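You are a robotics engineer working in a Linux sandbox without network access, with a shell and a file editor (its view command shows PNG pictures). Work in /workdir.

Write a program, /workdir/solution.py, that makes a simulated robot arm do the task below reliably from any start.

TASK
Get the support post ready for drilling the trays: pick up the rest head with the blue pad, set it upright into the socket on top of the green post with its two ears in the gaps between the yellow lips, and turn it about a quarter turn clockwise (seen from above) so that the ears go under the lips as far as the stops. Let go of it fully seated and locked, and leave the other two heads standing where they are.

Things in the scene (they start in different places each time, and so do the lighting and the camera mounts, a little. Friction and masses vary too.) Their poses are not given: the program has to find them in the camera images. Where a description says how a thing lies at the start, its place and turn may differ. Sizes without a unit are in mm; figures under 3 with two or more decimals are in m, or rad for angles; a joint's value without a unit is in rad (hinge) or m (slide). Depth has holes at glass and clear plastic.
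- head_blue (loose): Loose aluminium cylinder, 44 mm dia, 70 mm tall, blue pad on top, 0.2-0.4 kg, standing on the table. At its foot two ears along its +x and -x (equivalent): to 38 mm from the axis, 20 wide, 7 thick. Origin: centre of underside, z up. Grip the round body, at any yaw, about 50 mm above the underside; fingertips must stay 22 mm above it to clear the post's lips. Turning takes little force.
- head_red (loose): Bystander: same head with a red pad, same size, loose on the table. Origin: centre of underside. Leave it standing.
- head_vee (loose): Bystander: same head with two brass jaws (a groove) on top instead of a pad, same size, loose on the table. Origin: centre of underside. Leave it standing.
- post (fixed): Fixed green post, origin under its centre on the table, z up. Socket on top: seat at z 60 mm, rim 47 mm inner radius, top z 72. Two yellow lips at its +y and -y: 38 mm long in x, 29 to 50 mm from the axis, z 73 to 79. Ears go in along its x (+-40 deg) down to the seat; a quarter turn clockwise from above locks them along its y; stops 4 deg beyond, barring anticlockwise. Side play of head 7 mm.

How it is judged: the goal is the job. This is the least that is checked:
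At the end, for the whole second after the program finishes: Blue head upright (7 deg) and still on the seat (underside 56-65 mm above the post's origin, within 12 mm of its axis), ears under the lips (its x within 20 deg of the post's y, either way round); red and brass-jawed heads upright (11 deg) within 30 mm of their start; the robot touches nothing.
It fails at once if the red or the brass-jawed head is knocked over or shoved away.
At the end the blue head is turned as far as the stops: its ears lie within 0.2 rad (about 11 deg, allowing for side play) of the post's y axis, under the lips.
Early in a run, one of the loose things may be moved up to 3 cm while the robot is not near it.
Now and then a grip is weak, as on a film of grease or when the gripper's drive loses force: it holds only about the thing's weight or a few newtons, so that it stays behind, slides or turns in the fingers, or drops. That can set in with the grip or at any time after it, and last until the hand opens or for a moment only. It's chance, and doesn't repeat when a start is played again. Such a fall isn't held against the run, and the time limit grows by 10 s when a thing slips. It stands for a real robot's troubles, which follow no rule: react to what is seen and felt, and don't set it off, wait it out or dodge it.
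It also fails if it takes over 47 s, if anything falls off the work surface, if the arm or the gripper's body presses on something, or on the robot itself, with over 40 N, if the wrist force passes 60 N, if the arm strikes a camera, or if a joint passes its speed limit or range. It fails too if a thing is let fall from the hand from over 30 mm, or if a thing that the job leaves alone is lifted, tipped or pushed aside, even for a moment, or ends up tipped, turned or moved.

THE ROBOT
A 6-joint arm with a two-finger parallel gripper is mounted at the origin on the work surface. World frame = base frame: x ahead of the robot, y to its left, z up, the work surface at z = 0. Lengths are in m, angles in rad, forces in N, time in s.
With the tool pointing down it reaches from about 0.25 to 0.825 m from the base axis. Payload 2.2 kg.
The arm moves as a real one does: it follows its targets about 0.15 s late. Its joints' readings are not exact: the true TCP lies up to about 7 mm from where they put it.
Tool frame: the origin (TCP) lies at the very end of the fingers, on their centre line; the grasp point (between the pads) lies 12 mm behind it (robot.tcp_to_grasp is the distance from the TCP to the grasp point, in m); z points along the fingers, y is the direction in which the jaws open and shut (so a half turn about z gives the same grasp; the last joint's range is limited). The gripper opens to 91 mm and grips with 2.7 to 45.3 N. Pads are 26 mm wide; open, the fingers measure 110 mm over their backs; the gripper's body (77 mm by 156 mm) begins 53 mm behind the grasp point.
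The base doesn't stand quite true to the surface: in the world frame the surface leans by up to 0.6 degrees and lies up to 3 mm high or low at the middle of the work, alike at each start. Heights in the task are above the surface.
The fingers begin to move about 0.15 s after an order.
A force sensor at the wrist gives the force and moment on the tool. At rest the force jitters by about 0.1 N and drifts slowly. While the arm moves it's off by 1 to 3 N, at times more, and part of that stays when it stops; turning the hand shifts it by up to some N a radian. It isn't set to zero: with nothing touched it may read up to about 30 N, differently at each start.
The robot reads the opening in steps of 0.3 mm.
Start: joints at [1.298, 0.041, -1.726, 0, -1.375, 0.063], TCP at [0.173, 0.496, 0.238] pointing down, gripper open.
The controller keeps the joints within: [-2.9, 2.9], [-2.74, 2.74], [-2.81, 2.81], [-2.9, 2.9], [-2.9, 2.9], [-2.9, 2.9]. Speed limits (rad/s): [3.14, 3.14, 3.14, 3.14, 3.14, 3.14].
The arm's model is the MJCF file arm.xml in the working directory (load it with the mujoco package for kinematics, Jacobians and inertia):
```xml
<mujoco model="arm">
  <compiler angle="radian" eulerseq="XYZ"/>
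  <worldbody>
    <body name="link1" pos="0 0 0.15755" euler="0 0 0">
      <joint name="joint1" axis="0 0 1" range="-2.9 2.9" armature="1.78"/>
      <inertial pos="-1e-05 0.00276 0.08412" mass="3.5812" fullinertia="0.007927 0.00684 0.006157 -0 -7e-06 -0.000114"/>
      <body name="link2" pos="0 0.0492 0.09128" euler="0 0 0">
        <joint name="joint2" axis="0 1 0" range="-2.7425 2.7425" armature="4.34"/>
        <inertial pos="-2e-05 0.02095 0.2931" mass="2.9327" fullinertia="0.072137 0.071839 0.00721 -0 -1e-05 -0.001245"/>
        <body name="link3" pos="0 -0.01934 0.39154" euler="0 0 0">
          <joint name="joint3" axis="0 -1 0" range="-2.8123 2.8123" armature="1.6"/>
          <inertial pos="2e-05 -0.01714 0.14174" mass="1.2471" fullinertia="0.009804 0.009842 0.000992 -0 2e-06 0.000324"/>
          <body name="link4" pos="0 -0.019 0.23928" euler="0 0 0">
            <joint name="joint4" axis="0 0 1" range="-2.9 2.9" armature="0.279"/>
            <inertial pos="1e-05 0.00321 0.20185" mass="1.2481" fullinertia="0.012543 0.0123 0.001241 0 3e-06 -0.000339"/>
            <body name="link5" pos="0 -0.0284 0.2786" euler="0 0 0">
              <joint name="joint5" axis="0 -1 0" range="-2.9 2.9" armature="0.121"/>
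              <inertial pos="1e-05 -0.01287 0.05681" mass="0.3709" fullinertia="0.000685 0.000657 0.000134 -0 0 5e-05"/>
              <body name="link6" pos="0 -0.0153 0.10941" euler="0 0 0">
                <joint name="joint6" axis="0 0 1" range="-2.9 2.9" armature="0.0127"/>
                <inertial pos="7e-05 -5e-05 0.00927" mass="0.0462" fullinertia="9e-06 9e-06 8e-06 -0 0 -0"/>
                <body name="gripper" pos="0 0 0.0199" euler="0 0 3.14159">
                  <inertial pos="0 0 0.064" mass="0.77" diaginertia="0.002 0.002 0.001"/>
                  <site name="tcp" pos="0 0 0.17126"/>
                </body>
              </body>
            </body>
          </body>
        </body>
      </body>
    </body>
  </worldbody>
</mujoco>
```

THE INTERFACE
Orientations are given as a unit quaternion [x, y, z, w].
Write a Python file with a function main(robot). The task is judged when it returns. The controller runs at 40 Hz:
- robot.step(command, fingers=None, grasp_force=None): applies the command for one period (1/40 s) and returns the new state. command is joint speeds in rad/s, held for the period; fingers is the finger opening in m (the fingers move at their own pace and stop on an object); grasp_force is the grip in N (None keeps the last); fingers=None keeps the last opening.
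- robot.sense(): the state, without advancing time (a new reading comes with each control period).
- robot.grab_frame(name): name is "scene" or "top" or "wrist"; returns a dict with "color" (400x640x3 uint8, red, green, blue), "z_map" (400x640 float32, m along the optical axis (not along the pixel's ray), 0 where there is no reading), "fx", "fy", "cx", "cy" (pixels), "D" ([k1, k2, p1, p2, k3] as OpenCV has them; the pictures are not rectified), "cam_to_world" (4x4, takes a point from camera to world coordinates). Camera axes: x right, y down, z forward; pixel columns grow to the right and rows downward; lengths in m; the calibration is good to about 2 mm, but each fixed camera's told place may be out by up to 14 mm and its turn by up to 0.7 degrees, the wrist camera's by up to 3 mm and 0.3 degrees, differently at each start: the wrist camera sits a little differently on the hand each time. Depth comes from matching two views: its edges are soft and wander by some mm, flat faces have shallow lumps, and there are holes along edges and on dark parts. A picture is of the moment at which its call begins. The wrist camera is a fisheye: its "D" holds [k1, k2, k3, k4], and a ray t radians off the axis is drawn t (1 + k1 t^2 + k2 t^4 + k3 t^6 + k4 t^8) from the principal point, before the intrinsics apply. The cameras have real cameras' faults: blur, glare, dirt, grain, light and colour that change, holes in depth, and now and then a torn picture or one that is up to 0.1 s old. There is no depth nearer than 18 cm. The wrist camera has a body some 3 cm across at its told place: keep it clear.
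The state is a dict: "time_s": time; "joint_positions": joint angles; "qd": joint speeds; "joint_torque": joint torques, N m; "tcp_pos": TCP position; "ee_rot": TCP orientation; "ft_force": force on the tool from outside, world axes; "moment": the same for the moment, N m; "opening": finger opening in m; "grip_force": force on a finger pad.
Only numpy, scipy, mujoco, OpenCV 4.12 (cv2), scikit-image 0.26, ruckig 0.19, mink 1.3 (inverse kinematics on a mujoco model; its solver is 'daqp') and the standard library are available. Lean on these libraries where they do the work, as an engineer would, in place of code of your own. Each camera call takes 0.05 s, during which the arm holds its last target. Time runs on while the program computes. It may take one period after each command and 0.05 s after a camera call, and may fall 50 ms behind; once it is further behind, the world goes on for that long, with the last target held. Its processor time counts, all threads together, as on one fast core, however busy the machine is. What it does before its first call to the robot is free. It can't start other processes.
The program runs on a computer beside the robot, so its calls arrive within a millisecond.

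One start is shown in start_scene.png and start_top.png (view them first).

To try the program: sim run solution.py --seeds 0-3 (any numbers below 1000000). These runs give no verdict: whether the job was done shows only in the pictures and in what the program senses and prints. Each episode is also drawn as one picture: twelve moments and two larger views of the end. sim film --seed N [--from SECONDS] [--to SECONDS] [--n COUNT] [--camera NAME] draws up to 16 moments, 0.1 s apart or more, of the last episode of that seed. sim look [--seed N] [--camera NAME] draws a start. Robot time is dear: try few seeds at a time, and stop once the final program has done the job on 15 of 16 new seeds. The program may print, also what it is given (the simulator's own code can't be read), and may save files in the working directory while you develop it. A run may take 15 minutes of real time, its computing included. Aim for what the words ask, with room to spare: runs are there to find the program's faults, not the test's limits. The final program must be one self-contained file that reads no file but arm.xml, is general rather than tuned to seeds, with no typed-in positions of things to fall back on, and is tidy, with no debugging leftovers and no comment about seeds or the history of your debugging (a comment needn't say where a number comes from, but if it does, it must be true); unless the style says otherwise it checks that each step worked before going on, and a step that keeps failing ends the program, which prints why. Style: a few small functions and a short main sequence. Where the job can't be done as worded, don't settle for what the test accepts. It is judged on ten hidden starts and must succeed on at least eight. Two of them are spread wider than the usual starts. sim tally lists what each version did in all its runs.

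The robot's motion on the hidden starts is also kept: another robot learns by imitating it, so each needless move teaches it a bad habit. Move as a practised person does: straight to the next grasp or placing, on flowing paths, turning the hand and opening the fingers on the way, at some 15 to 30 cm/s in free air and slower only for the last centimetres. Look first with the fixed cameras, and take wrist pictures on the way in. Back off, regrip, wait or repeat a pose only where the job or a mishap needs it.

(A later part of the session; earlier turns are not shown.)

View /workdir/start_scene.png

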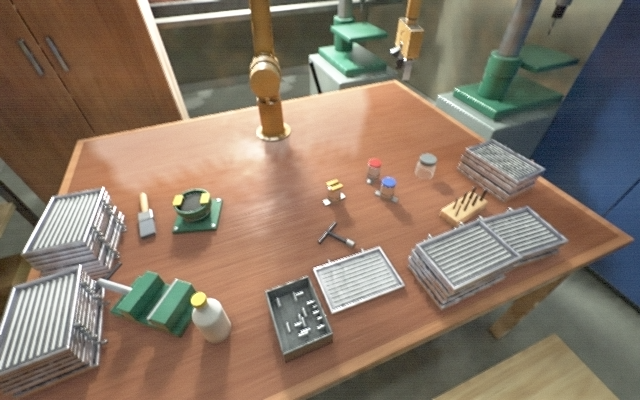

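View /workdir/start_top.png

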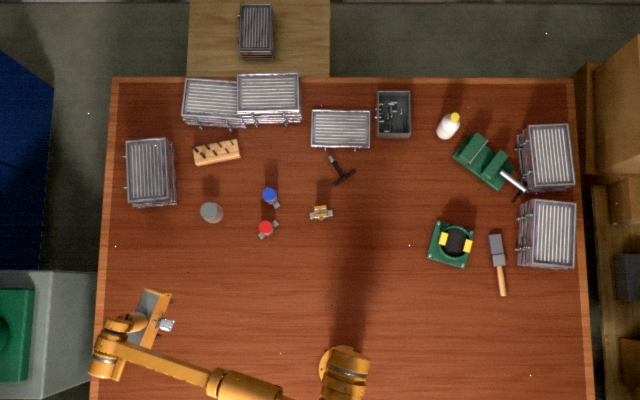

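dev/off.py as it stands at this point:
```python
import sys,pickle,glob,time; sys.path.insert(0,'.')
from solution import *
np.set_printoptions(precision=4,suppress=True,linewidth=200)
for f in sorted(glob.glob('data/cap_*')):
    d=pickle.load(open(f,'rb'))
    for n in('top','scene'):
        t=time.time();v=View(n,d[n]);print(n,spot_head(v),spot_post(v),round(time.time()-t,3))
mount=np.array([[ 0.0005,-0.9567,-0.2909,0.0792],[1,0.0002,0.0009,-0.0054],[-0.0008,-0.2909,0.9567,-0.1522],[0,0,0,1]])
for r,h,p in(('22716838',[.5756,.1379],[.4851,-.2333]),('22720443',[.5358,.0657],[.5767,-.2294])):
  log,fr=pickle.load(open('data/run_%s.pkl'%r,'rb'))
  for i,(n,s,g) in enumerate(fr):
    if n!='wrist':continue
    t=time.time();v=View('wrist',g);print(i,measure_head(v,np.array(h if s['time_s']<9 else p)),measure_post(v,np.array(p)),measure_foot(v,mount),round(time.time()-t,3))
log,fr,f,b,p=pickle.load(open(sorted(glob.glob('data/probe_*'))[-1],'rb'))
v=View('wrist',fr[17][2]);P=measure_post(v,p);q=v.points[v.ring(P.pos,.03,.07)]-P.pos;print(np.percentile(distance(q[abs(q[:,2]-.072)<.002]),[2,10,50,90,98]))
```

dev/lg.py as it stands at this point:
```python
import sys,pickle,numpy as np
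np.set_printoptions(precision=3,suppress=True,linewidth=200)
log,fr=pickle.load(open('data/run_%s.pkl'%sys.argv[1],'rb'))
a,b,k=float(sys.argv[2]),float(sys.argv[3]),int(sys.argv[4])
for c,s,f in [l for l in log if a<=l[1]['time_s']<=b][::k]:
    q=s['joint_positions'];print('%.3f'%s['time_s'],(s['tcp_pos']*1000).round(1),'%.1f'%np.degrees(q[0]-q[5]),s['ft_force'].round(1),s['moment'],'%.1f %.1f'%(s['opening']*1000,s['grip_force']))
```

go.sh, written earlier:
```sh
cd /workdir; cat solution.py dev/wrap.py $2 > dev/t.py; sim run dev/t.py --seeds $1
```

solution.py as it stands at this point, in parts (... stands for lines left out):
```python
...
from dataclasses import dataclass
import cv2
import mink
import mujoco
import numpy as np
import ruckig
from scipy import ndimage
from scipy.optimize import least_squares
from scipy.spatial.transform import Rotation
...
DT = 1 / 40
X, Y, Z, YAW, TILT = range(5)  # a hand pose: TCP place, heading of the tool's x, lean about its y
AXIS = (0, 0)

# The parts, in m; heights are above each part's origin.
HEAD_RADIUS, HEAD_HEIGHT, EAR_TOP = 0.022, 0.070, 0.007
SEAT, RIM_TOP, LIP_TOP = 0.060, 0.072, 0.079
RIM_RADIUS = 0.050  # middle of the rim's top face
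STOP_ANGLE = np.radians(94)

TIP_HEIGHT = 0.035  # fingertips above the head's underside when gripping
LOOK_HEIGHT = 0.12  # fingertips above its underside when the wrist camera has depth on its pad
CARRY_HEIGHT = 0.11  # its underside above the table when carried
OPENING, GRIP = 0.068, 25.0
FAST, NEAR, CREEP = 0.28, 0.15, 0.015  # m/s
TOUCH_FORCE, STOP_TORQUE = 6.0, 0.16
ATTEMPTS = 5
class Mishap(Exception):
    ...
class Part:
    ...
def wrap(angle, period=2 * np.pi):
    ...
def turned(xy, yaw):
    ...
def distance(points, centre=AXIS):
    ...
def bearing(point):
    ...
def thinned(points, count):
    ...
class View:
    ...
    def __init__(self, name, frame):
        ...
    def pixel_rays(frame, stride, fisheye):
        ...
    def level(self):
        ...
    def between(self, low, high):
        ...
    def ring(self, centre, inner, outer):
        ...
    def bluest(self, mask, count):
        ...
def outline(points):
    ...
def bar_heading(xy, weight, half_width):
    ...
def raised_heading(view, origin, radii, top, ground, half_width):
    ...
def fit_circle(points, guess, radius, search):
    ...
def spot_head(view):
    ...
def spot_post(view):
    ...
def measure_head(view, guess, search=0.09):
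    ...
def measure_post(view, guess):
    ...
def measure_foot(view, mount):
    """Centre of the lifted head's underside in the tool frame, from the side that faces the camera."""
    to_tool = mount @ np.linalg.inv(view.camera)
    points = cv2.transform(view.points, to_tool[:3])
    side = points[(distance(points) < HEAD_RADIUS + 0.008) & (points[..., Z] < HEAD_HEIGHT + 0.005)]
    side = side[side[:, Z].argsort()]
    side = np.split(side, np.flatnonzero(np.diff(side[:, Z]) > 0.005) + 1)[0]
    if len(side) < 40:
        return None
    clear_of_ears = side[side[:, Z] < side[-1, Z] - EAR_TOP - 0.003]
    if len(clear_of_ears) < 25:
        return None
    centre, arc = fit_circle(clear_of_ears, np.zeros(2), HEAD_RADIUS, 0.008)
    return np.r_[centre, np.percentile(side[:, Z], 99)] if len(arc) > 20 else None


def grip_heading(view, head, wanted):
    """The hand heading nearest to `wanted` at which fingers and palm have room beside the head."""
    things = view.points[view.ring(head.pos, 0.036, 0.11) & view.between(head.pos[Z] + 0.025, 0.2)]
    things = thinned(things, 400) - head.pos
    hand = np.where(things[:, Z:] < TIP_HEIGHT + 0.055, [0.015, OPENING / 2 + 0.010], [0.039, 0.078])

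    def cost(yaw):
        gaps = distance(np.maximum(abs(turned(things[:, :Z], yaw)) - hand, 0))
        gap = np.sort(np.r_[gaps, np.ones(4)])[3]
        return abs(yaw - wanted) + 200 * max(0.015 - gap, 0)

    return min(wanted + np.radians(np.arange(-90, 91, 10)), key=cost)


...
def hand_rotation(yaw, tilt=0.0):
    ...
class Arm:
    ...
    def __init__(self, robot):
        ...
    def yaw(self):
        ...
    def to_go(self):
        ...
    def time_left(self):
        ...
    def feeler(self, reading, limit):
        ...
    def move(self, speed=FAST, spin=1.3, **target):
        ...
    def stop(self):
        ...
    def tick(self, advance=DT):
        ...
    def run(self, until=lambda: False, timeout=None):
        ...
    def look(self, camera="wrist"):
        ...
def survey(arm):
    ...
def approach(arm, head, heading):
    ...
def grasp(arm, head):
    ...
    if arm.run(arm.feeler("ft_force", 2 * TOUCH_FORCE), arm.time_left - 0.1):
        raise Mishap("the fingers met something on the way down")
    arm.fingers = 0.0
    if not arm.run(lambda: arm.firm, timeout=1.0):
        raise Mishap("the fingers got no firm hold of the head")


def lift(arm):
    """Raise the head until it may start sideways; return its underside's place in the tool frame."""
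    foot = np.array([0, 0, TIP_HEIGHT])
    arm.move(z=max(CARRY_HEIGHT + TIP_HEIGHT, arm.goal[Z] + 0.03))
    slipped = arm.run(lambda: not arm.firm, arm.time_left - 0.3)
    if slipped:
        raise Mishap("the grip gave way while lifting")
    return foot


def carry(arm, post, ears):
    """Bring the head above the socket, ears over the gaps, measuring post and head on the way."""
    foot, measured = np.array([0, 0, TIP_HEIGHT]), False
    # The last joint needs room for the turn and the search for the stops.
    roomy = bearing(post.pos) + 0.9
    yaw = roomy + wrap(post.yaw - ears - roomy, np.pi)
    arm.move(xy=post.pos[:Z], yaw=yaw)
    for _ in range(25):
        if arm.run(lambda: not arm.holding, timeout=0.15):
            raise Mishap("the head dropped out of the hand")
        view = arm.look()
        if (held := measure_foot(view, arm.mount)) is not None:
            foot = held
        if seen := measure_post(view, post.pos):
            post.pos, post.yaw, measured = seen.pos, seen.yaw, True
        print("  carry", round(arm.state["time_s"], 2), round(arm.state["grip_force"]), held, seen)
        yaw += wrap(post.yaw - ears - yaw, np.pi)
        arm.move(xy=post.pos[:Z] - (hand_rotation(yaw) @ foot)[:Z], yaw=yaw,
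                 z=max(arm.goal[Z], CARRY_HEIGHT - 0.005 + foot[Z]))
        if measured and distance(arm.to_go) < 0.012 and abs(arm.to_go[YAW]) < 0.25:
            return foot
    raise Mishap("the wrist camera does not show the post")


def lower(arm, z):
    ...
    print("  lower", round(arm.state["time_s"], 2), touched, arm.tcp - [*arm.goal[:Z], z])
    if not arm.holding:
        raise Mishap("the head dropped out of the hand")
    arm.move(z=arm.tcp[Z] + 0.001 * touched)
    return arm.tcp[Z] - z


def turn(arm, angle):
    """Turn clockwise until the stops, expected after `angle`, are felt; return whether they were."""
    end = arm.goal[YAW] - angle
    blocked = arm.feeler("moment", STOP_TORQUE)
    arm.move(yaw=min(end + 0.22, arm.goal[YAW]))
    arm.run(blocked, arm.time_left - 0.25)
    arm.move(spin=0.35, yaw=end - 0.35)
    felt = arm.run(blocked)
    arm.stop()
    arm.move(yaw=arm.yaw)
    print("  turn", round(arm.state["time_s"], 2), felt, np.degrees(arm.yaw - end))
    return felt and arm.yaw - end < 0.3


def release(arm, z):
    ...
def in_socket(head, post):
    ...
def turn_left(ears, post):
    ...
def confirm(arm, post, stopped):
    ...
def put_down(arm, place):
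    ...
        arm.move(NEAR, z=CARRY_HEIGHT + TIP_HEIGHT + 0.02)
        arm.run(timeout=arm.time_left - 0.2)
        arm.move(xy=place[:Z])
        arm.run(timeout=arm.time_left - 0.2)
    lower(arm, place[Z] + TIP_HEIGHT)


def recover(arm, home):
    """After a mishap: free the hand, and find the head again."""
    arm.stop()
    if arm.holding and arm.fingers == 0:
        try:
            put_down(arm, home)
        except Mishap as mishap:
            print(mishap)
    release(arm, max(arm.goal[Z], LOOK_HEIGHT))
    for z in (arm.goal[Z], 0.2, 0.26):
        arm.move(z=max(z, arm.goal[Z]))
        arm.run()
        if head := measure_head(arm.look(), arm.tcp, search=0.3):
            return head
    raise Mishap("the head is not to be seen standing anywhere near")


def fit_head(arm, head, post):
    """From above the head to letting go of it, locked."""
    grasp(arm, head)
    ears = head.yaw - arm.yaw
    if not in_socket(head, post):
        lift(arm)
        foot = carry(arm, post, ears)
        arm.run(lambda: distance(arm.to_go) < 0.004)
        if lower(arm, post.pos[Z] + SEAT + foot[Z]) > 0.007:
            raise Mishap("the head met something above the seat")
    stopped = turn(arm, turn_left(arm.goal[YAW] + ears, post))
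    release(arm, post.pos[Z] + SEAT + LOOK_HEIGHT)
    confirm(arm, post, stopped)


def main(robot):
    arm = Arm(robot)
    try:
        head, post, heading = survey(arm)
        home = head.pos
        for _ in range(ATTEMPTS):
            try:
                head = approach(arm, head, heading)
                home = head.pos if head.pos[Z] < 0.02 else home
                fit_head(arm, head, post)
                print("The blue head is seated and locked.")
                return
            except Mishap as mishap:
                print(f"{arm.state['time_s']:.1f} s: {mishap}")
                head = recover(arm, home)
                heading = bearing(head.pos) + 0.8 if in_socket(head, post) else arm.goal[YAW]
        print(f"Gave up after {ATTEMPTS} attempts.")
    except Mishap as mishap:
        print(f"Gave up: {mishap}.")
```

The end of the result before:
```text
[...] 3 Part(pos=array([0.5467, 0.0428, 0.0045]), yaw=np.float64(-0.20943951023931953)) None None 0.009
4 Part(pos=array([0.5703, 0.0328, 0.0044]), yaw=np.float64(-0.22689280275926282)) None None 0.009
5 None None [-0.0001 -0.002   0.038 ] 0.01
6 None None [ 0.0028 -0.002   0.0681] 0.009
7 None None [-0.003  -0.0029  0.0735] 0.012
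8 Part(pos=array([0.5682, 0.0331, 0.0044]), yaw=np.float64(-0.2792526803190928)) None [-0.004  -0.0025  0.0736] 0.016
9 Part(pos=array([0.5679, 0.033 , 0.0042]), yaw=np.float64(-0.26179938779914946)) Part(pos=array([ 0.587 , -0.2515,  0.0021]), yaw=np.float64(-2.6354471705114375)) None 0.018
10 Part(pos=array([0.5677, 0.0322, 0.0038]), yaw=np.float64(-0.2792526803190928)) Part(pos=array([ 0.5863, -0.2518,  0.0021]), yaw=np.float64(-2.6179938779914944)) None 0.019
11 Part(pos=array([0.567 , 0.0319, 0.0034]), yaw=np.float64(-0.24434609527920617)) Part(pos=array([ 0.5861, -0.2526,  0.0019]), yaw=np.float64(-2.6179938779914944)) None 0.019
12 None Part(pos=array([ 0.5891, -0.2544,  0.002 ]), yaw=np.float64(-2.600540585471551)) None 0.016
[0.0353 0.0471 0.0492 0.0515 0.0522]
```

```bash
cd /workdir; python - <<'E'
s=open('solution.py').read()
a=s.index("    side = side[side[:, Z].argsort()]");b=s.index("def grip_heading")
s=s[:a]+'''    if len(side) < 40:
        return None
    upper = side[side[:, Z] < np.sort(side[:, Z])[5] + 0.008]
    centre, arc = fit_circle(upper, np.zeros(2), HEAD_RADIUS, 0.008)
    wall = side[abs(distance(side, centre) - HEAD_RADIUS) < 0.001, Z]
    if min(len(arc), len(wall)) < 20:
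        return None
    # Percentiles keep stray points behind the wall's lower edge from counting.
    low, high = np.percentile(wall, [20, 80])
    return np.r_[centre, high + (high - low) / 3]


'''+s[b:]
s=s.replace("RIM_RADIUS = 0.050","RIM_RADIUS = 0.0495")
a=s.index("def lift(");b=s.index("def carry(")
s=s[:a]+'''def lift(arm):
    """Raise the head until it may start sideways."""
    arm.move(z=max(CARRY_HEIGHT + TIP_HEIGHT, arm.goal[Z] + 0.03))
    if arm.run(lambda: not arm.firm, arm.time_left - 0.3):
        raise Mishap("the grip gave way while lifting")


'''+s[b:]
s=s.replace('''    if arm.holding and arm.fingers == 0:
        try:
            put_down(arm, home)
        except Mishap as mishap:
            print(mishap)
''','').replace("recover(arm, home)","recover(arm)")
s=s.replace('''        lift(arm)
        foot = carry(arm, post, ears)
        arm.run(lambda: distance(arm.to_go) < 0.004)
        if lower(arm, post.pos[Z] + SEAT + foot[Z]) > 0.007:
            raise Mishap("the head met something above the seat")
''','''        try:
            lift(arm)
            insert(arm, post, carry(arm, post, ears))
        except Mishap:
            arm.stop()
            if arm.holding:
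                put_down(arm, head.pos if distance(arm.goal, head.pos) < 0.005 else home)
            raise
''').replace("fit_head(arm, head, post)","fit_head(arm, head, post, home)")
s=s.replace('''def turn(arm''','''def insert(arm, post, foot):
    """Set the head on the seat."""
    arm.run(lambda: distance(arm.to_go) < 0.004)
    if lower(arm, post.pos[Z] + SEAT + foot[Z]) > 0.007:
        raise Mishap("the head met something above the seat")


def turn(arm''')
open('solution.py','w').write(s)
E
python dev/off.py | tail -34 | sed 's/Part([^)]*)[^)]*))//g'; bash dev/go.sh 2-5
```

```text
scene (Part(pos=array([0.5521, 0.041 , 0.    ], dtype=float32), yaw=None), np.float32(68.84))  0.03
top (Part(pos=array([ 0.4363, -0.0392,  0.    ], dtype=float32), yaw=None), np.float32(65.240005))  0.028
scene (Part(pos=array([ 0.4448, -0.0414,  0.    ], dtype=float32), yaw=None), np.float32(37.520004))  0.03
top (Part(pos=array([0.5487, 0.2393, 0.    ], dtype=float32), yaw=None), np.float32(109.32))  0.032
scene (Part(pos=array([0.5541, 0.2333, 0.    ], dtype=float32), yaw=None), np.float32(24.320007))  0.031
0 None None None 0.167
4  None None 0.008
5  None [-0.0058  0.0013  0.0729] 0.011
6  None None 0.008
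7  None [-0.0001 -0.0008  0.0493] 0.014
8  None [-0.0008  0.0086  0.0508] 0.016
9 None None [-0.0005  0.001   0.0336] 0.008
10 None None [-0.0005  0.0011  0.0342] 0.007
11 None None [-0.0004  0.001   0.034 ] 0.007
12 None None [-0.0005  0.0009  0.034 ] 0.006
13 None None [-0.0004  0.0011  0.0342] 0.008
14 None  [-0.0005  0.0011  0.0341] 0.012
15 None  [-0.0005  0.0012  0.0339] 0.014
16 None  [-0.0004  0.0011  0.0338] 0.014
17 None  [-0.0005  0.0013  0.0337] 0.015
18   [-0.0063 -0.0013  0.0564] 0.037
0 None None None 0.005
2  None None 0.008
3  None None 0.007
4  None None 0.006
5 None None [-0.0001 -0.002   0.0385] 0.007
6 None None [ 0.0026 -0.0018  0.0619] 0.007
7 None None None 0.011
8  None [-0.0003 -0.0002  0.0662] 0.014
9   None 0.013
10   None 0.013
11   None 0.016
12 None  None 0.011
[0.0353 0.0471 0.0493 0.0514 0.0523]
seed 2: ran (12.88 s, 0.46 s of it while the program computed)
  peaks (forces smoothed over 0.04 s; joint_speed as a share of its limit): {'wrist_N': 10.47, 'joint_speed': 0.44}
  printed:
      head 2.63 Part(pos=array([0.6646, 0.1197, 0.0057]), yaw=np.float64(-1.2915436464758039))
      head 2.93 Part(pos=array([0.6649, 0.1197, 0.0053]), yaw=np.float64(-1.2915436464758039))
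      head 3.13 Part(pos=array([0.6652, 0.1196, 0.0051]), yaw=np.float64(-1.2915436464758039))
      head 3.26 Part(pos=array([0.6656, 0.1198, 0.005 ]), yaw=np.float64(-1.2566370614359172))
      carry 5.33 25 [0.0006 0.0008 0.0324] None
      carry 5.56 25 [0.0007 0.0007 0.0325] None
      carry 5.78 25 [0.0006 0.0007 0.0325] None
      carry 6.01 25 [0.0007 0.0008 0.0326] None
      carry 6.23 25 [0.0007 0.0008 0.0328] None
      carry 6.46 25 [0.0007 0.0009 0.0326] None
      carry 6.68 25 [0.0007 0.0008 0.0324] Part(pos=array([ 0.4193, -0.3555,  0.0005]), yaw=np.float64(-0.5410520681182422))
      carry 6.91 25 [0.0006 0.0008 0.0324] Part(pos=array([ 0.4194, -0.3555,  0.    ]), yaw=np.float64(-0.5061454830783556))
      carry 7.13 25 [0.0006 0.001  0.0326] Part(pos=array([ 0.4194, -0.3558, -0.0004]), yaw=np.float64(-0.4886921905584123))
      carry 7.36 25 [0.0006 0.0007 0.0327] Part(pos=array([ 0.4191, -0.356 , -0.0006]), yaw=np.float64(-0.5235987755982987))
      lower 8.43 True [ 0.0006 -0.0007  0.0036]
      turn 10.36 True 4.735898584279624
      confirm Part(pos=array([ 0.419 , -0.3567,  0.0594]), yaw=None) [-0.0001 -0.0006  0.0599] None
    The blue head is seated and locked.
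    end 11.5833 data/run_23072098.pkl
seed 3: ran (18.52 s, 0.64 s of it while the program computed)
  peaks (forces smoothed over 0.04 s; joint_speed as a share of its limit): {'wrist_N': 16.81, 'joint_speed': 0.78}
  printed:
      head 2.44 Part(pos=array([0.575 , 0.1332, 0.0058]), yaw=np.float64(0.9773843811168246))
      head 2.79 Part(pos=array([0.5747, 0.1337, 0.0058]), yaw=np.float64(0.9424777960769379))
      head 3.04 Part(pos=array([0.5755, 0.1331, 0.0059]), yaw=np.float64(0.9599310885968813))
      head 3.22 Part(pos=array([0.5755, 0.1329, 0.0058]), yaw=np.float64(0.9773843811168246))
      carry 5.27 25 [-0.001   0.0003  0.0333] None
      carry 5.49 25 [-0.001   0.0001  0.0336] None
      carry 5.72 25 [-0.0009  0.0002  0.0328] None
      carry 5.94 25 [-0.0011  0.0003  0.0338] None
      carry 6.17 25 [-0.001   0.0002  0.0339] Part(pos=array([ 0.4381, -0.2734,  0.0015]), yaw=np.float64(-3.106686068549907))
      carry 6.39 25 [-0.0009  0.0003  0.0334] Part(pos=array([ 0.4383, -0.274 ,  0.0012]), yaw=np.float64(-3.07177948351002))
      carry 6.62 25 [-0.0009  0.0004  0.0334] Part(pos=array([ 0.4381, -0.2746,  0.0012]), yaw=np.float64(-3.0368728984701336))
      carry 6.84 25 [-0.001   0.      0.0364] Part(pos=array([ 0.4378, -0.2754,  0.0011]), yaw=np.float64(-3.07177948351002))
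      carry 7.07 25 [-0.001   0.0001  0.0329] Part(pos=array([ 0.4373, -0.2757,  0.001 ]), yaw=np.float64(-3.07177948351002))
      lower 8.09 True [ 0.0007 -0.0005  0.0038]
      turn 9.42 True 22.787326273862952
      confirm Part(pos=array([ 0.4379, -0.2782,  0.0614]), yaw=np.float64(-1.3439035240356336)) [ 0.0006 -0.0025  0.0604] 12.999999999999993
    10.6 s: the ears are short of the stops
      head 11.42 Part(pos=array([ 0.4378, -0.2784,  0.0614]), yaw=np.float64(-1.3089969389957472))
      head 11.54 Part(pos=array([ 0.4379, -0.2782,  0.0614]), yaw=np.float64(-1.3089969389957472))
      head 11.67 Part(pos=array([ 0.4378, -0.2784,  0.0614]), yaw=np.float64(-1.3089969389957472))
      head 11.79 Part(pos=array([ 0.4379, -0.2785,  0.0615]), yaw=np.float64(-1.3264502315156905))
      head 11.92 Part(pos=array([ 0.438 , -0.2783,  0.0614]), yaw=np.float64(-1.3264502315156905))
      head 12.04 Part(pos=array([ 0.4381, -0.2789,  0.0614]), yaw=None)
      head 12.17 Part(pos=array([ 0.438 , -0.2788,  0.0615]), yaw=None)
      head 12.29 Part(pos=array([ 0.4385, -0.2786,  0.0615]), yaw=None)
      head 12.42 Part(pos=array([ 0.4389, -0.2789,  0.0615]), yaw=None)
      head 12.54 Part(pos=array([ 0.439 , -0.2787,  0.0616]), yaw=None)
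      head 12.67 Part(pos=array([ 0.4391, -0.2782,  0.0617]), yaw=np.float64(-1.3089969389957472))
    12.8 s: the wrist camera does not show the head standing with its ears in sight
      head 13.57 Part(pos=array([ 0.4391, -0.2783,  0.0614]), yaw=np.float64(-1.3264502315156905))
      head 13.69 Part(pos=array([ 0.4392, -0.2784,  0.0614]), yaw=np.float64(-1.3264502315156905))
      head 13.82 Part(pos=array([ 0.4392, -0.2783,  0.0614]), yaw=np.float64(-1.3089969389957472))
      turn 15.94 True 3.7658795237921097
      confirm Part(pos=array([ 0.4381, -0.28  ,  0.0614]), yaw=np.float64(-1.5009831567151233)) [ 0.0009 -0.0043  0.0604] 3.999999999999993
    The blue head is seated and locked.
    end 17.1667 data/run_23089000.pkl
seed 4: ran (11.87 s, 0.84 s of it while the program computed)
  peaks (forces smoothed over 0.04 s; joint_speed as a share of its limit): {'wrist_N': 10.61, 'joint_speed': 0.42}
  printed:
      head 2.86 Part(pos=array([ 0.4491, -0.0418, -0.0002]), yaw=np.float64(0.22689280275926282))
      head 3.16 Part(pos=array([ 0.4491, -0.0425, -0.0004]), yaw=np.float64(0.22689280275926282))
      head 3.36 Part(pos=array([ 0.449 , -0.0428, -0.0004]), yaw=np.float64(0.24434609527920617))
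      carry 5.46 25 [-0.0008 -0.0001  0.0327] None
      carry 5.68 25 [-0.0008  0.0001  0.0329] Part(pos=array([ 0.6013, -0.1536, -0.0012]), yaw=np.float64(-0.5061454830783556))
      carry 5.91 25 [-0.0008  0.0001  0.0326] Part(pos=array([ 0.602, -0.154, -0.001]), yaw=np.float64(-0.5061454830783556))
      carry 6.13 25 [-0.0008  0.0001  0.0327] Part(pos=array([ 0.6015, -0.1549, -0.0009]), yaw=np.float64(-0.5061454830783556))
      carry 6.36 25 [-0.0007  0.0002  0.0329] Part(pos=array([ 0.6015, -0.1556, -0.0007]), yaw=np.float64(-0.5061454830783556))
      lower 7.49 True [ 0.0006 -0.0002  0.0039]
      turn 9.37 True 5.750647521011662
      confirm Part(pos=array([ 0.6024, -0.1558,  0.0596]), yaw=np.float64(1.064650843716541)) [ 0.0009 -0.0002  0.0602] 3.999999999999993
    The blue head is seated and locked.
    end 10.5667 data/run_23062856.pkl
seed 5: ran (12.57 s, 0.59 s of it while the program computed)
  peaks (forces smoothed over 0.04 s; joint_speed as a share of its limit): {'wrist_N': 14.09, 'joint_speed': 0.42}
  printed:
      head 2.1 Part(pos=array([0.5523, 0.241 , 0.0052]), yaw=np.float64(-1.2217304763960306))
      head 2.4 Part(pos=array([0.5531, 0.2407, 0.0049]), yaw=np.float64(-1.186823891356144))
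      head 2.6 Part(pos=array([0.5536, 0.2407, 0.0048]), yaw=np.float64(-1.186823891356144))
      carry 4.67 25 [-0.0004  0.0012  0.0345] None
      carry 4.9 25 [-0.0004  0.001   0.0336] None
      carry 5.12 25 [-0.0003  0.0012  0.0341] None
      carry 5.35 25 [-0.0004  0.0011  0.0343] None
      carry 5.58 25 [-0.0004  0.001   0.0339] None
      carry 5.8 25 [-0.0004  0.0011  0.0339] None
      carry 6.03 25 [-0.0003  0.001   0.0338] None
      carry 6.25 25 [-0.0004  0.0011  0.034 ] None
      carry 6.47 25 [-0.0003  0.0011  0.0323] None
      carry 6.7 25 [-0.0004  0.001   0.0332] Part(pos=array([ 0.573 , -0.2501, -0.0001]), yaw=np.float64(-0.27925268031909267))
      lower 7.92 True [ 0.0009 -0.0004  0.0033]
      turn 9.97 True 2.380177658713101
      confirm Part(pos=array([ 0.5746, -0.2523,  0.06  ]), yaw=np.float64(1.2740903539558606)) [ 0.0015 -0.0022  0.0601] 3.0000000000000044
    The blue head is seated and locked.
    end 11.175 data/run_23070882.pkl
seed 2 drawn, picture: /workdir/pics/film_13_2.png
seed 3 drawn, picture: /workdir/pics/film_13_3.png
seed 4 drawn, picture: /workdir/pics/film_13_4.png
seed 5 drawn, picture: /workdir/pics/film_13_5.png
4 run
```

```bash
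cd /workdir; python dev/lg.py 23089000 7.8 9.9 2; echo;  python dev/lg.py 23089000 15.2 16.4 2; echo; python dev/lg.py 23062856 7.2 9.8 3; python dev/lg.py 23062856 0 1.6 3
```

View /workdir/pics/film_13_3.png

```text
7.817 [ 439.2 -277.2  112.2] -71.5 [ 0.5 -3.7 -2.8] [-0.069  0.002  0.006] 43.4 25.0
7.867 [ 438.9 -277.1  108.1] -71.5 [ 0.5 -3.8 -2.9] [-0.076 -0.008  0.005] 43.4 25.0
7.917 [ 438.7 -277.   104.4] -71.5 [ 0.4 -3.  -3.1] [-0.068 -0.008  0.001] 43.4 25.0
7.967 [ 438.4 -276.9  101.4] -71.5 [ 0.7 -2.8 -3.3] [-0.074 -0.008  0.008] 43.4 25.0
8.017 [ 438.3 -276.8   99.3] -71.5 [ 0.4 -3.  -3.1] [-0.072 -0.006 -0.006] 43.4 25.0
8.067 [ 438.3 -276.9   97.9] -71.5 [ 1.1 -2.9 -3. ] [-0.064 -0.022  0.006] 43.4 25.0
8.117 [ 438.4 -277.2   97.7] -71.5 [ 0.6 -1.5  7.2] [ 0.266  0.328 -0.032] 43.4 25.0
8.167 [ 438.6 -277.5   97.6] -71.5 [-0.7 -1.4  8.5] [ 0.195  0.614 -0.033] 43.4 25.0
8.217 [ 438.8 -277.7   97.6] -71.6 [-0.9 -1.8  8.9] [ 0.139  0.661 -0.02 ] 43.4 25.0
8.267 [ 438.9 -277.8   97.7] -71.7 [-0.3 -2.3  8.5] [0.037 0.593 0.002] 43.4 25.0
8.317 [ 438.9 -278.    97.7] -72.1 [ 0.2 -3.7  7.7] [-0.164  0.446  0.037] 43.4 25.0
8.367 [ 438.9 -278.1   97.7] -72.8 [ 0.4 -5.   7.4] [-0.371  0.383  0.069] 43.4 25.0
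8.417 [ 438.8 -278.3   97.7] -74.1 [ 0.3 -5.3  6.6] [-0.434  0.405  0.086] 43.4 25.0
8.467 [ 438.7 -278.4   97.7] -75.9 [ 0.5 -5.   7.3] [-0.445  0.434  0.077] 43.4 25.0
8.517 [ 438.6 -278.5   97.7] -78.4 [ 1.  -5.2  7.6] [-0.444  0.464  0.085] 43.4 25.0
8.567 [ 438.6 -278.6   97.7] -81.3 [ 0.5 -5.   7.2] [-0.446  0.518  0.096] 43.4 25.0
8.617 [ 438.5 -278.7   97.7] -84.5 [-0.6 -5.   7.9] [-0.445  0.55   0.094] 43.4 25.0
8.667 [ 438.5 -278.8   97.7] -88.0 [-0.8 -5.   8.9] [-0.418  0.581  0.089] 43.4 25.0
8.717 [ 438.5 -278.8   97.8] -91.5 [-1.2 -5.1  7.9] [-0.407  0.631  0.1  ] 43.4 25.0
8.767 [ 438.4 -278.9   97.8] -95.2 [-1.7 -4.3  9. ] [-0.37   0.675  0.106] 43.4 25.0
8.817 [ 438.4 -278.9   97.8] -98.8 [-1.4 -4.9  9.2] [-0.35   0.727  0.097] 43.4 25.0
8.867 [ 438.4 -278.9   97.8] -102.5 [-2.5 -5.3  9.6] [-0.3    0.772  0.106] 43.4 25.0
8.917 [ 438.4 -278.9   97.8] -106.2 [-1.7 -5.5 10.4] [-0.26   0.81   0.114] 43.4 25.0
8.967 [ 438.4 -279.    97.8] -110.0 [-1.  -5.1 10.3] [-0.232  0.857  0.124] 43.4 25.0
9.017 [ 438.4 -279.    97.8] -113.7 [-1.8 -4.6 11.1] [-0.176  0.908  0.125] 43.4 25.0
9.067 [ 438.4 -279.    97.8] -117.4 [-2.1 -3.6 12.1] [-0.122  0.933  0.122] 43.4 25.0
9.117 [ 438.3 -279.    97.8] -121.1 [-1.9 -4.6 12.1] [-0.08   0.949  0.125] 43.4 25.0
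9.167 [ 438.2 -278.9   97.9] -124.9 [-2.3 -4.1 13.4] [-0.077  0.919  0.125] 43.4 25.0
9.217 [ 438.1 -278.9   97.8] -128.6 [-3.5 -3.4 13. ] [0.01  0.956 0.13 ] 43.4 25.0
9.267 [ 438.  -278.9   97.9] -132.3 [-4.  -3.3 13. ] [0.077 0.966 0.141] 43.4 25.0
9.317 [ 438.  -278.8   97.9] -136.0 [-4.1 -4.4 13.5] [0.165 0.967 0.138] 43.4 25.0
9.367 [ 437.9 -278.8   97.9] -139.5 [-4.5 -2.8 13.9] [0.226 0.983 0.136] 43.4 25.0
9.417 [ 437.9 -278.8   97.9] -142.9 [-5.1 -2.4 14.3] [0.278 0.982 0.148] 43.4 25.0
9.467 [ 437.9 -278.8   97.9] -145.7 [-4.2 -3.  14.9] [0.327 0.981 0.143] 43.4 25.0
9.517 [ 437.9 -278.7   97.9] -147.8 [-4.1 -2.8 14.7] [0.367 0.976 0.139] 43.4 25.0
9.567 [ 437.8 -278.7   97.9] -149.1 [-4.  -2.8 15.2] [0.393 0.971 0.137] 43.4 25.0
9.617 [ 437.8 -278.5   97.5] -149.6 [-1.6 -1.4 -0.5] [-0.013  0.084  0.012] 45.8 0.0
9.667 [ 437.7 -278.5   97.4] -149.7 [-1.1 -1.3 -1. ] [-0.027  0.076  0.009] 50.3 0.0
9.717 [ 437.8 -278.5   97.5] -149.1 [-0.9 -1.5 -0.1] [-0.034  0.055 -0.   ] 55.7 0.0
9.767 [ 437.8 -278.6   97.6] -148.2 [-0.1 -1.5  1.1] [-0.05   0.001  0.007] 60.9 0.0
9.817 [ 437.9 -278.6   97.6] -147.0 [-0.  -1.5  0.7] [-0.058  0.003  0.008] 65.3 0.0
9.867 [ 437.4 -278.3   97.7] -145.8 [-0.6 -1.4  0.1] [-0.053  0.01   0.012] 67.0 0.0

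15.217 [ 440.  -278.7   97.6] 13.5 [ 3.1 -1.1  1. ] [ 0.163 -0.085 -0.02 ] 43.4 25.0
15.267 [ 440.  -278.8   97.6] 13.5 [ 3.1 -1.1  1. ] [ 0.179 -0.082 -0.028] 43.4 25.0
15.317 [ 440.  -278.8   97.6] 13.3 [ 2.4 -1.4  0.8] [ 0.09   0.002 -0.001] 43.4 25.0
15.367 [ 440.  -278.8   97.6] 13.0 [ 2.4 -1.6  1.4] [0.063 0.084 0.015] 43.4 25.0
15.417 [ 440.  -278.8   97.6] 12.4 [ 2.4 -1.3  1.2] [0.056 0.094 0.012] 43.4 25.0
15.467 [ 440.  -278.8   97.6] 11.6 [ 2.1 -1.5  1.1] [0.057 0.097 0.01 ] 43.4 25.0
15.517 [ 440.  -278.8   97.7] 10.7 [ 2.5 -1.6  1.2] [0.065 0.104 0.008] 43.4 25.0
15.567 [ 440.  -278.8   97.6] 9.7 [ 2.1 -1.9  1.3] [0.065 0.1   0.007] 43.4 25.0
15.617 [ 440.  -278.8   97.6] 8.7 [ 2.3 -1.3  1.5] [0.076 0.104 0.015] 43.4 25.0
15.667 [ 440.  -278.8   97.6] 7.7 [ 2.7 -1.3  1.7] [0.083 0.093 0.01 ] 43.4 25.0
15.717 [ 440.  -278.8   97.6] 6.7 [ 2.5 -2.   1.3] [0.083 0.104 0.015] 43.4 25.0
15.767 [ 440.  -278.8   97.6] 5.7 [ 2.2 -1.7  1.1] [0.089 0.108 0.005] 43.4 25.0
15.817 [ 440.  -278.8   97.6] 4.7 [ 1.5 -1.8  1. ] [0.085 0.106 0.015] 43.4 25.0
15.867 [ 440.  -278.8   97.6] 3.7 [ 2.  -1.9  1.1] [0.096 0.102 0.014] 43.4 25.0
15.917 [ 440.  -278.8   97.6] 2.7 [ 1.8 -1.9  1.1] [0.101 0.115 0.029] 43.4 25.0
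15.967 [ 439.8 -278.8   97.7] 1.8 [-3.  -1.   6.4] [0.292 1.07  0.29 ] 43.4 25.0
16.017 [ 439.6 -278.9   97.8] 0.9 [-6.8  0.2 11.2] [0.575 1.743 0.475] 43.4 25.0
16.067 [ 439.5 -279.    97.8] 0.4 [-9.   1.4 13.5] [0.723 2.096 0.553] 43.4 25.0
16.117 [ 439.8 -279.1   97.6] -0.1 [ 3.7 -2.7 -0.4] [-0.128 -0.177 -0.024] 44.5 0.0
16.167 [ 439.6 -279.1   97.3] -0.1 [ 2.1 -1.9  0. ] [-0.03  -0.011 -0.021] 48.2 0.0
16.217 [ 439.5 -279.    97.1] 0.1 [ 2.8 -2.2  0.4] [-0.054 -0.033 -0.013] 53.0 0.0
16.267 [ 439.4 -278.9   97. ] 0.6 [ 2.6 -1.8  0.6] [-0.047 -0.028 -0.008] 58.1 0.0
16.317 [ 439.4 -278.9   97. ] 1.1 [ 2.5 -2.   0.3] [-0.033 -0.04  -0.018] 63.6 0.0
16.367 [ 439.4 -278.9   97. ] 1.5 [ 2.4 -2.   0.3] [-0.051 -0.037 -0.011] 66.3 0.0

7.217 [ 603.4 -156.   110.2] -31.0 [-3.6  5.4 -5.1] [ 0.156  0.081 -0.069] 43.4 25.0
7.292 [ 603.1 -156.   104.2] -31.0 [-2.8  5.7 -4.7] [ 0.149  0.064 -0.075] 43.4 25.0
7.367 [ 602.8 -155.9   99.5] -31.0 [-3.3  5.8 -5.3] [ 0.156  0.077 -0.07 ] 43.4 25.0
7.442 [ 602.7 -155.9   96.7] -31.0 [-3.9  5.9 -5.5] [ 0.156  0.088 -0.063] 43.4 25.0
7.517 [ 603.  -156.2   96.1] -31.0 [-5.4  6.5  3.1] [ 0.452  0.299 -0.056] 43.4 25.0
7.592 [ 603.7 -156.4   96.1] -31.0 [-5.2  5.8  2.9] [ 0.314  0.332 -0.067] 43.4 25.0
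7.667 [ 603.9 -156.5   96.1] -31.1 [-4.5  6.2  2.5] [ 0.274  0.312 -0.049] 43.4 25.0
7.742 [ 603.9 -156.5   96.1] -31.8 [-3.7  5.5  2.2] [ 0.215  0.193 -0.046] 43.4 25.0
7.817 [ 603.9 -156.5   96.1] -33.5 [-3.2  5.4  2.2] [ 0.202  0.185 -0.046] 43.4 25.0
7.892 [ 604.  -156.5   96.1] -36.5 [-2.5  6.3  2.1] [ 0.201  0.163 -0.046] 43.4 25.0
7.967 [ 603.9 -156.5   96.1] -40.7 [-2.8  6.5  2. ] [ 0.171  0.162 -0.034] 43.4 25.0
8.042 [ 603.9 -156.5   96.1] -45.6 [-2.7  5.7  2.4] [ 0.099  0.201 -0.04 ] 43.4 25.0
8.117 [ 603.9 -156.5   96.1] -50.9 [-2.3  5.2  1.8] [ 0.043  0.248 -0.028] 43.4 25.0
8.192 [ 603.9 -156.5   96.1] -56.4 [-2.2  4.1  2.5] [ 0.022  0.258 -0.036] 43.4 25.0
8.267 [ 603.9 -156.5   96.1] -61.9 [-1.7  5.5  3.3] [ 0.021  0.275 -0.017] 43.4 25.0
8.342 [ 603.9 -156.5   96.1] -67.5 [-1.8  5.7  3.1] [ 0.022  0.297 -0.024] 43.4 25.0
8.417 [ 603.9 -156.5   96.1] -73.1 [-2.6  5.   3.2] [ 0.039  0.289 -0.01 ] 43.4 25.0
8.492 [ 603.9 -156.5   96.2] -78.7 [-1.7  5.7  3.8] [ 0.041  0.303 -0.008] 43.4 25.0
8.567 [ 603.9 -156.5   96.2] -84.2 [-1.6  4.7  3.5] [0.055 0.301 0.   ] 43.4 25.0
8.642 [ 603.9 -156.5   96.2] -89.8 [0.1 4.  3.8] [ 0.063  0.323 -0.004] 43.4 25.0
8.717 [ 603.9 -156.5   96.2] -95.4 [-0.4  5.1  4.6] [0.087 0.314 0.007] 43.4 25.0
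8.792 [ 603.9 -156.5   96.2] -100.6 [0.4 4.4 5.2] [ 0.112  0.321 -0.003] 43.4 25.0
8.867 [ 603.9 -156.5   96.2] -105.1 [0.3 4.  5.2] [0.126 0.316 0.008] 43.4 25.0
8.942 [ 603.9 -156.5   96.2] -108.6 [1.1 4.2 4.8] [0.126 0.331 0.006] 43.4 25.0
9.017 [ 603.9 -156.5   96.2] -111.3 [0.9 3.5 5.3] [0.138 0.306 0.01 ] 43.4 25.0
9.092 [ 604.  -156.5   96.2] -113.3 [0.7 3.3 6.3] [0.149 0.312 0.016] 43.4 25.0
9.167 [ 603.9 -156.5   96.2] -115.1 [0.4 3.4 6.7] [0.151 0.312 0.016] 43.4 25.0
9.242 [ 604.  -156.5   96.2] -116.7 [1.3 3.2 5.8] [0.153 0.31  0.021] 43.4 25.0
9.317 [ 603.9 -156.5   96.2] -118.2 [0.7 3.7 5.9] [0.204 0.379 0.054] 43.4 25.0
9.392 [ 603.4 -156.3   96.2] -119.7 [-1.2  5.5  6.8] [0.678 0.807 0.162] 43.4 25.0
9.467 [ 602.9 -156.1   96.1] -120.9 [-2.5  7.2  7.1] [1.015 1.143 0.258] 43.4 25.0
9.542 [ 602.8 -156.3   96. ] -121.5 [ 3.4  3.2 -1. ] [ 0.028 -0.189 -0.041] 44.5 0.0
9.617 [ 602.7 -156.3   95.9] -121.5 [ 2.2  3.  -1.7] [ 0.04  -0.065 -0.028] 50.3 0.0
9.692 [ 602.7 -156.3   95.9] -120.8 [ 2.3  3.4 -1.7] [ 0.06  -0.049 -0.037] 58.1 0.0
9.767 [ 602.7 -156.3   95.9] -120.1 [ 1.7  3.7 -1.6] [ 0.07  -0.046 -0.03 ] 65.3 0.0
0.025 [172.8 495.3 237.7] 70.8 [-5.4 -0.5 -1.6] [ 0.001  0.178 -0.073] 91.3 0.0
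0.958 [173.  495.8 238.6] 70.8 [-5.2 -0.3 -1.8] [ 0.002  0.175 -0.064] 91.3 0.0
1.033 [173.  495.8 238.7] 70.8 [-5.3 -0.2 -1.9] [-0.001  0.176 -0.06 ] 91.3 0.0
1.108 [173.  495.9 239.1] 70.8 [-5.1 -0.4 -1.8] [ 0.009  0.181 -0.056] 88.9 0.0
1.183 [173.6 494.5 239.3] 70.6 [-5.8  0.5 -1.2] [ 0.052  0.191 -0.06 ] 82.1 0.0
1.258 [176.  489.2 237.9] 70.0 [-5.8  0.4 -2. ] [ 0.063  0.194 -0.067] 73.9 0.0
1.333 [180.5 480.  235.4] 69.0 [-5.1  0.2 -1. ] [ 0.053  0.189 -0.058] 69.1 0.0
1.408 [186.8 467.3 232.5] 67.7 [-4.6 -0.1 -2.4] [ 0.048  0.193 -0.067] 68.4 0.0
1.483 [194.7 451.8 229.2] 66.0 [-5.  -0.1 -4.6] [ 0.034  0.182 -0.064] 68.1 0.0
1.558 [203.3 434.4 225.5] 64.1 [-5.3 -1.1 -2.4] [ 0.021  0.186 -0.071] 68.1 0.0
```

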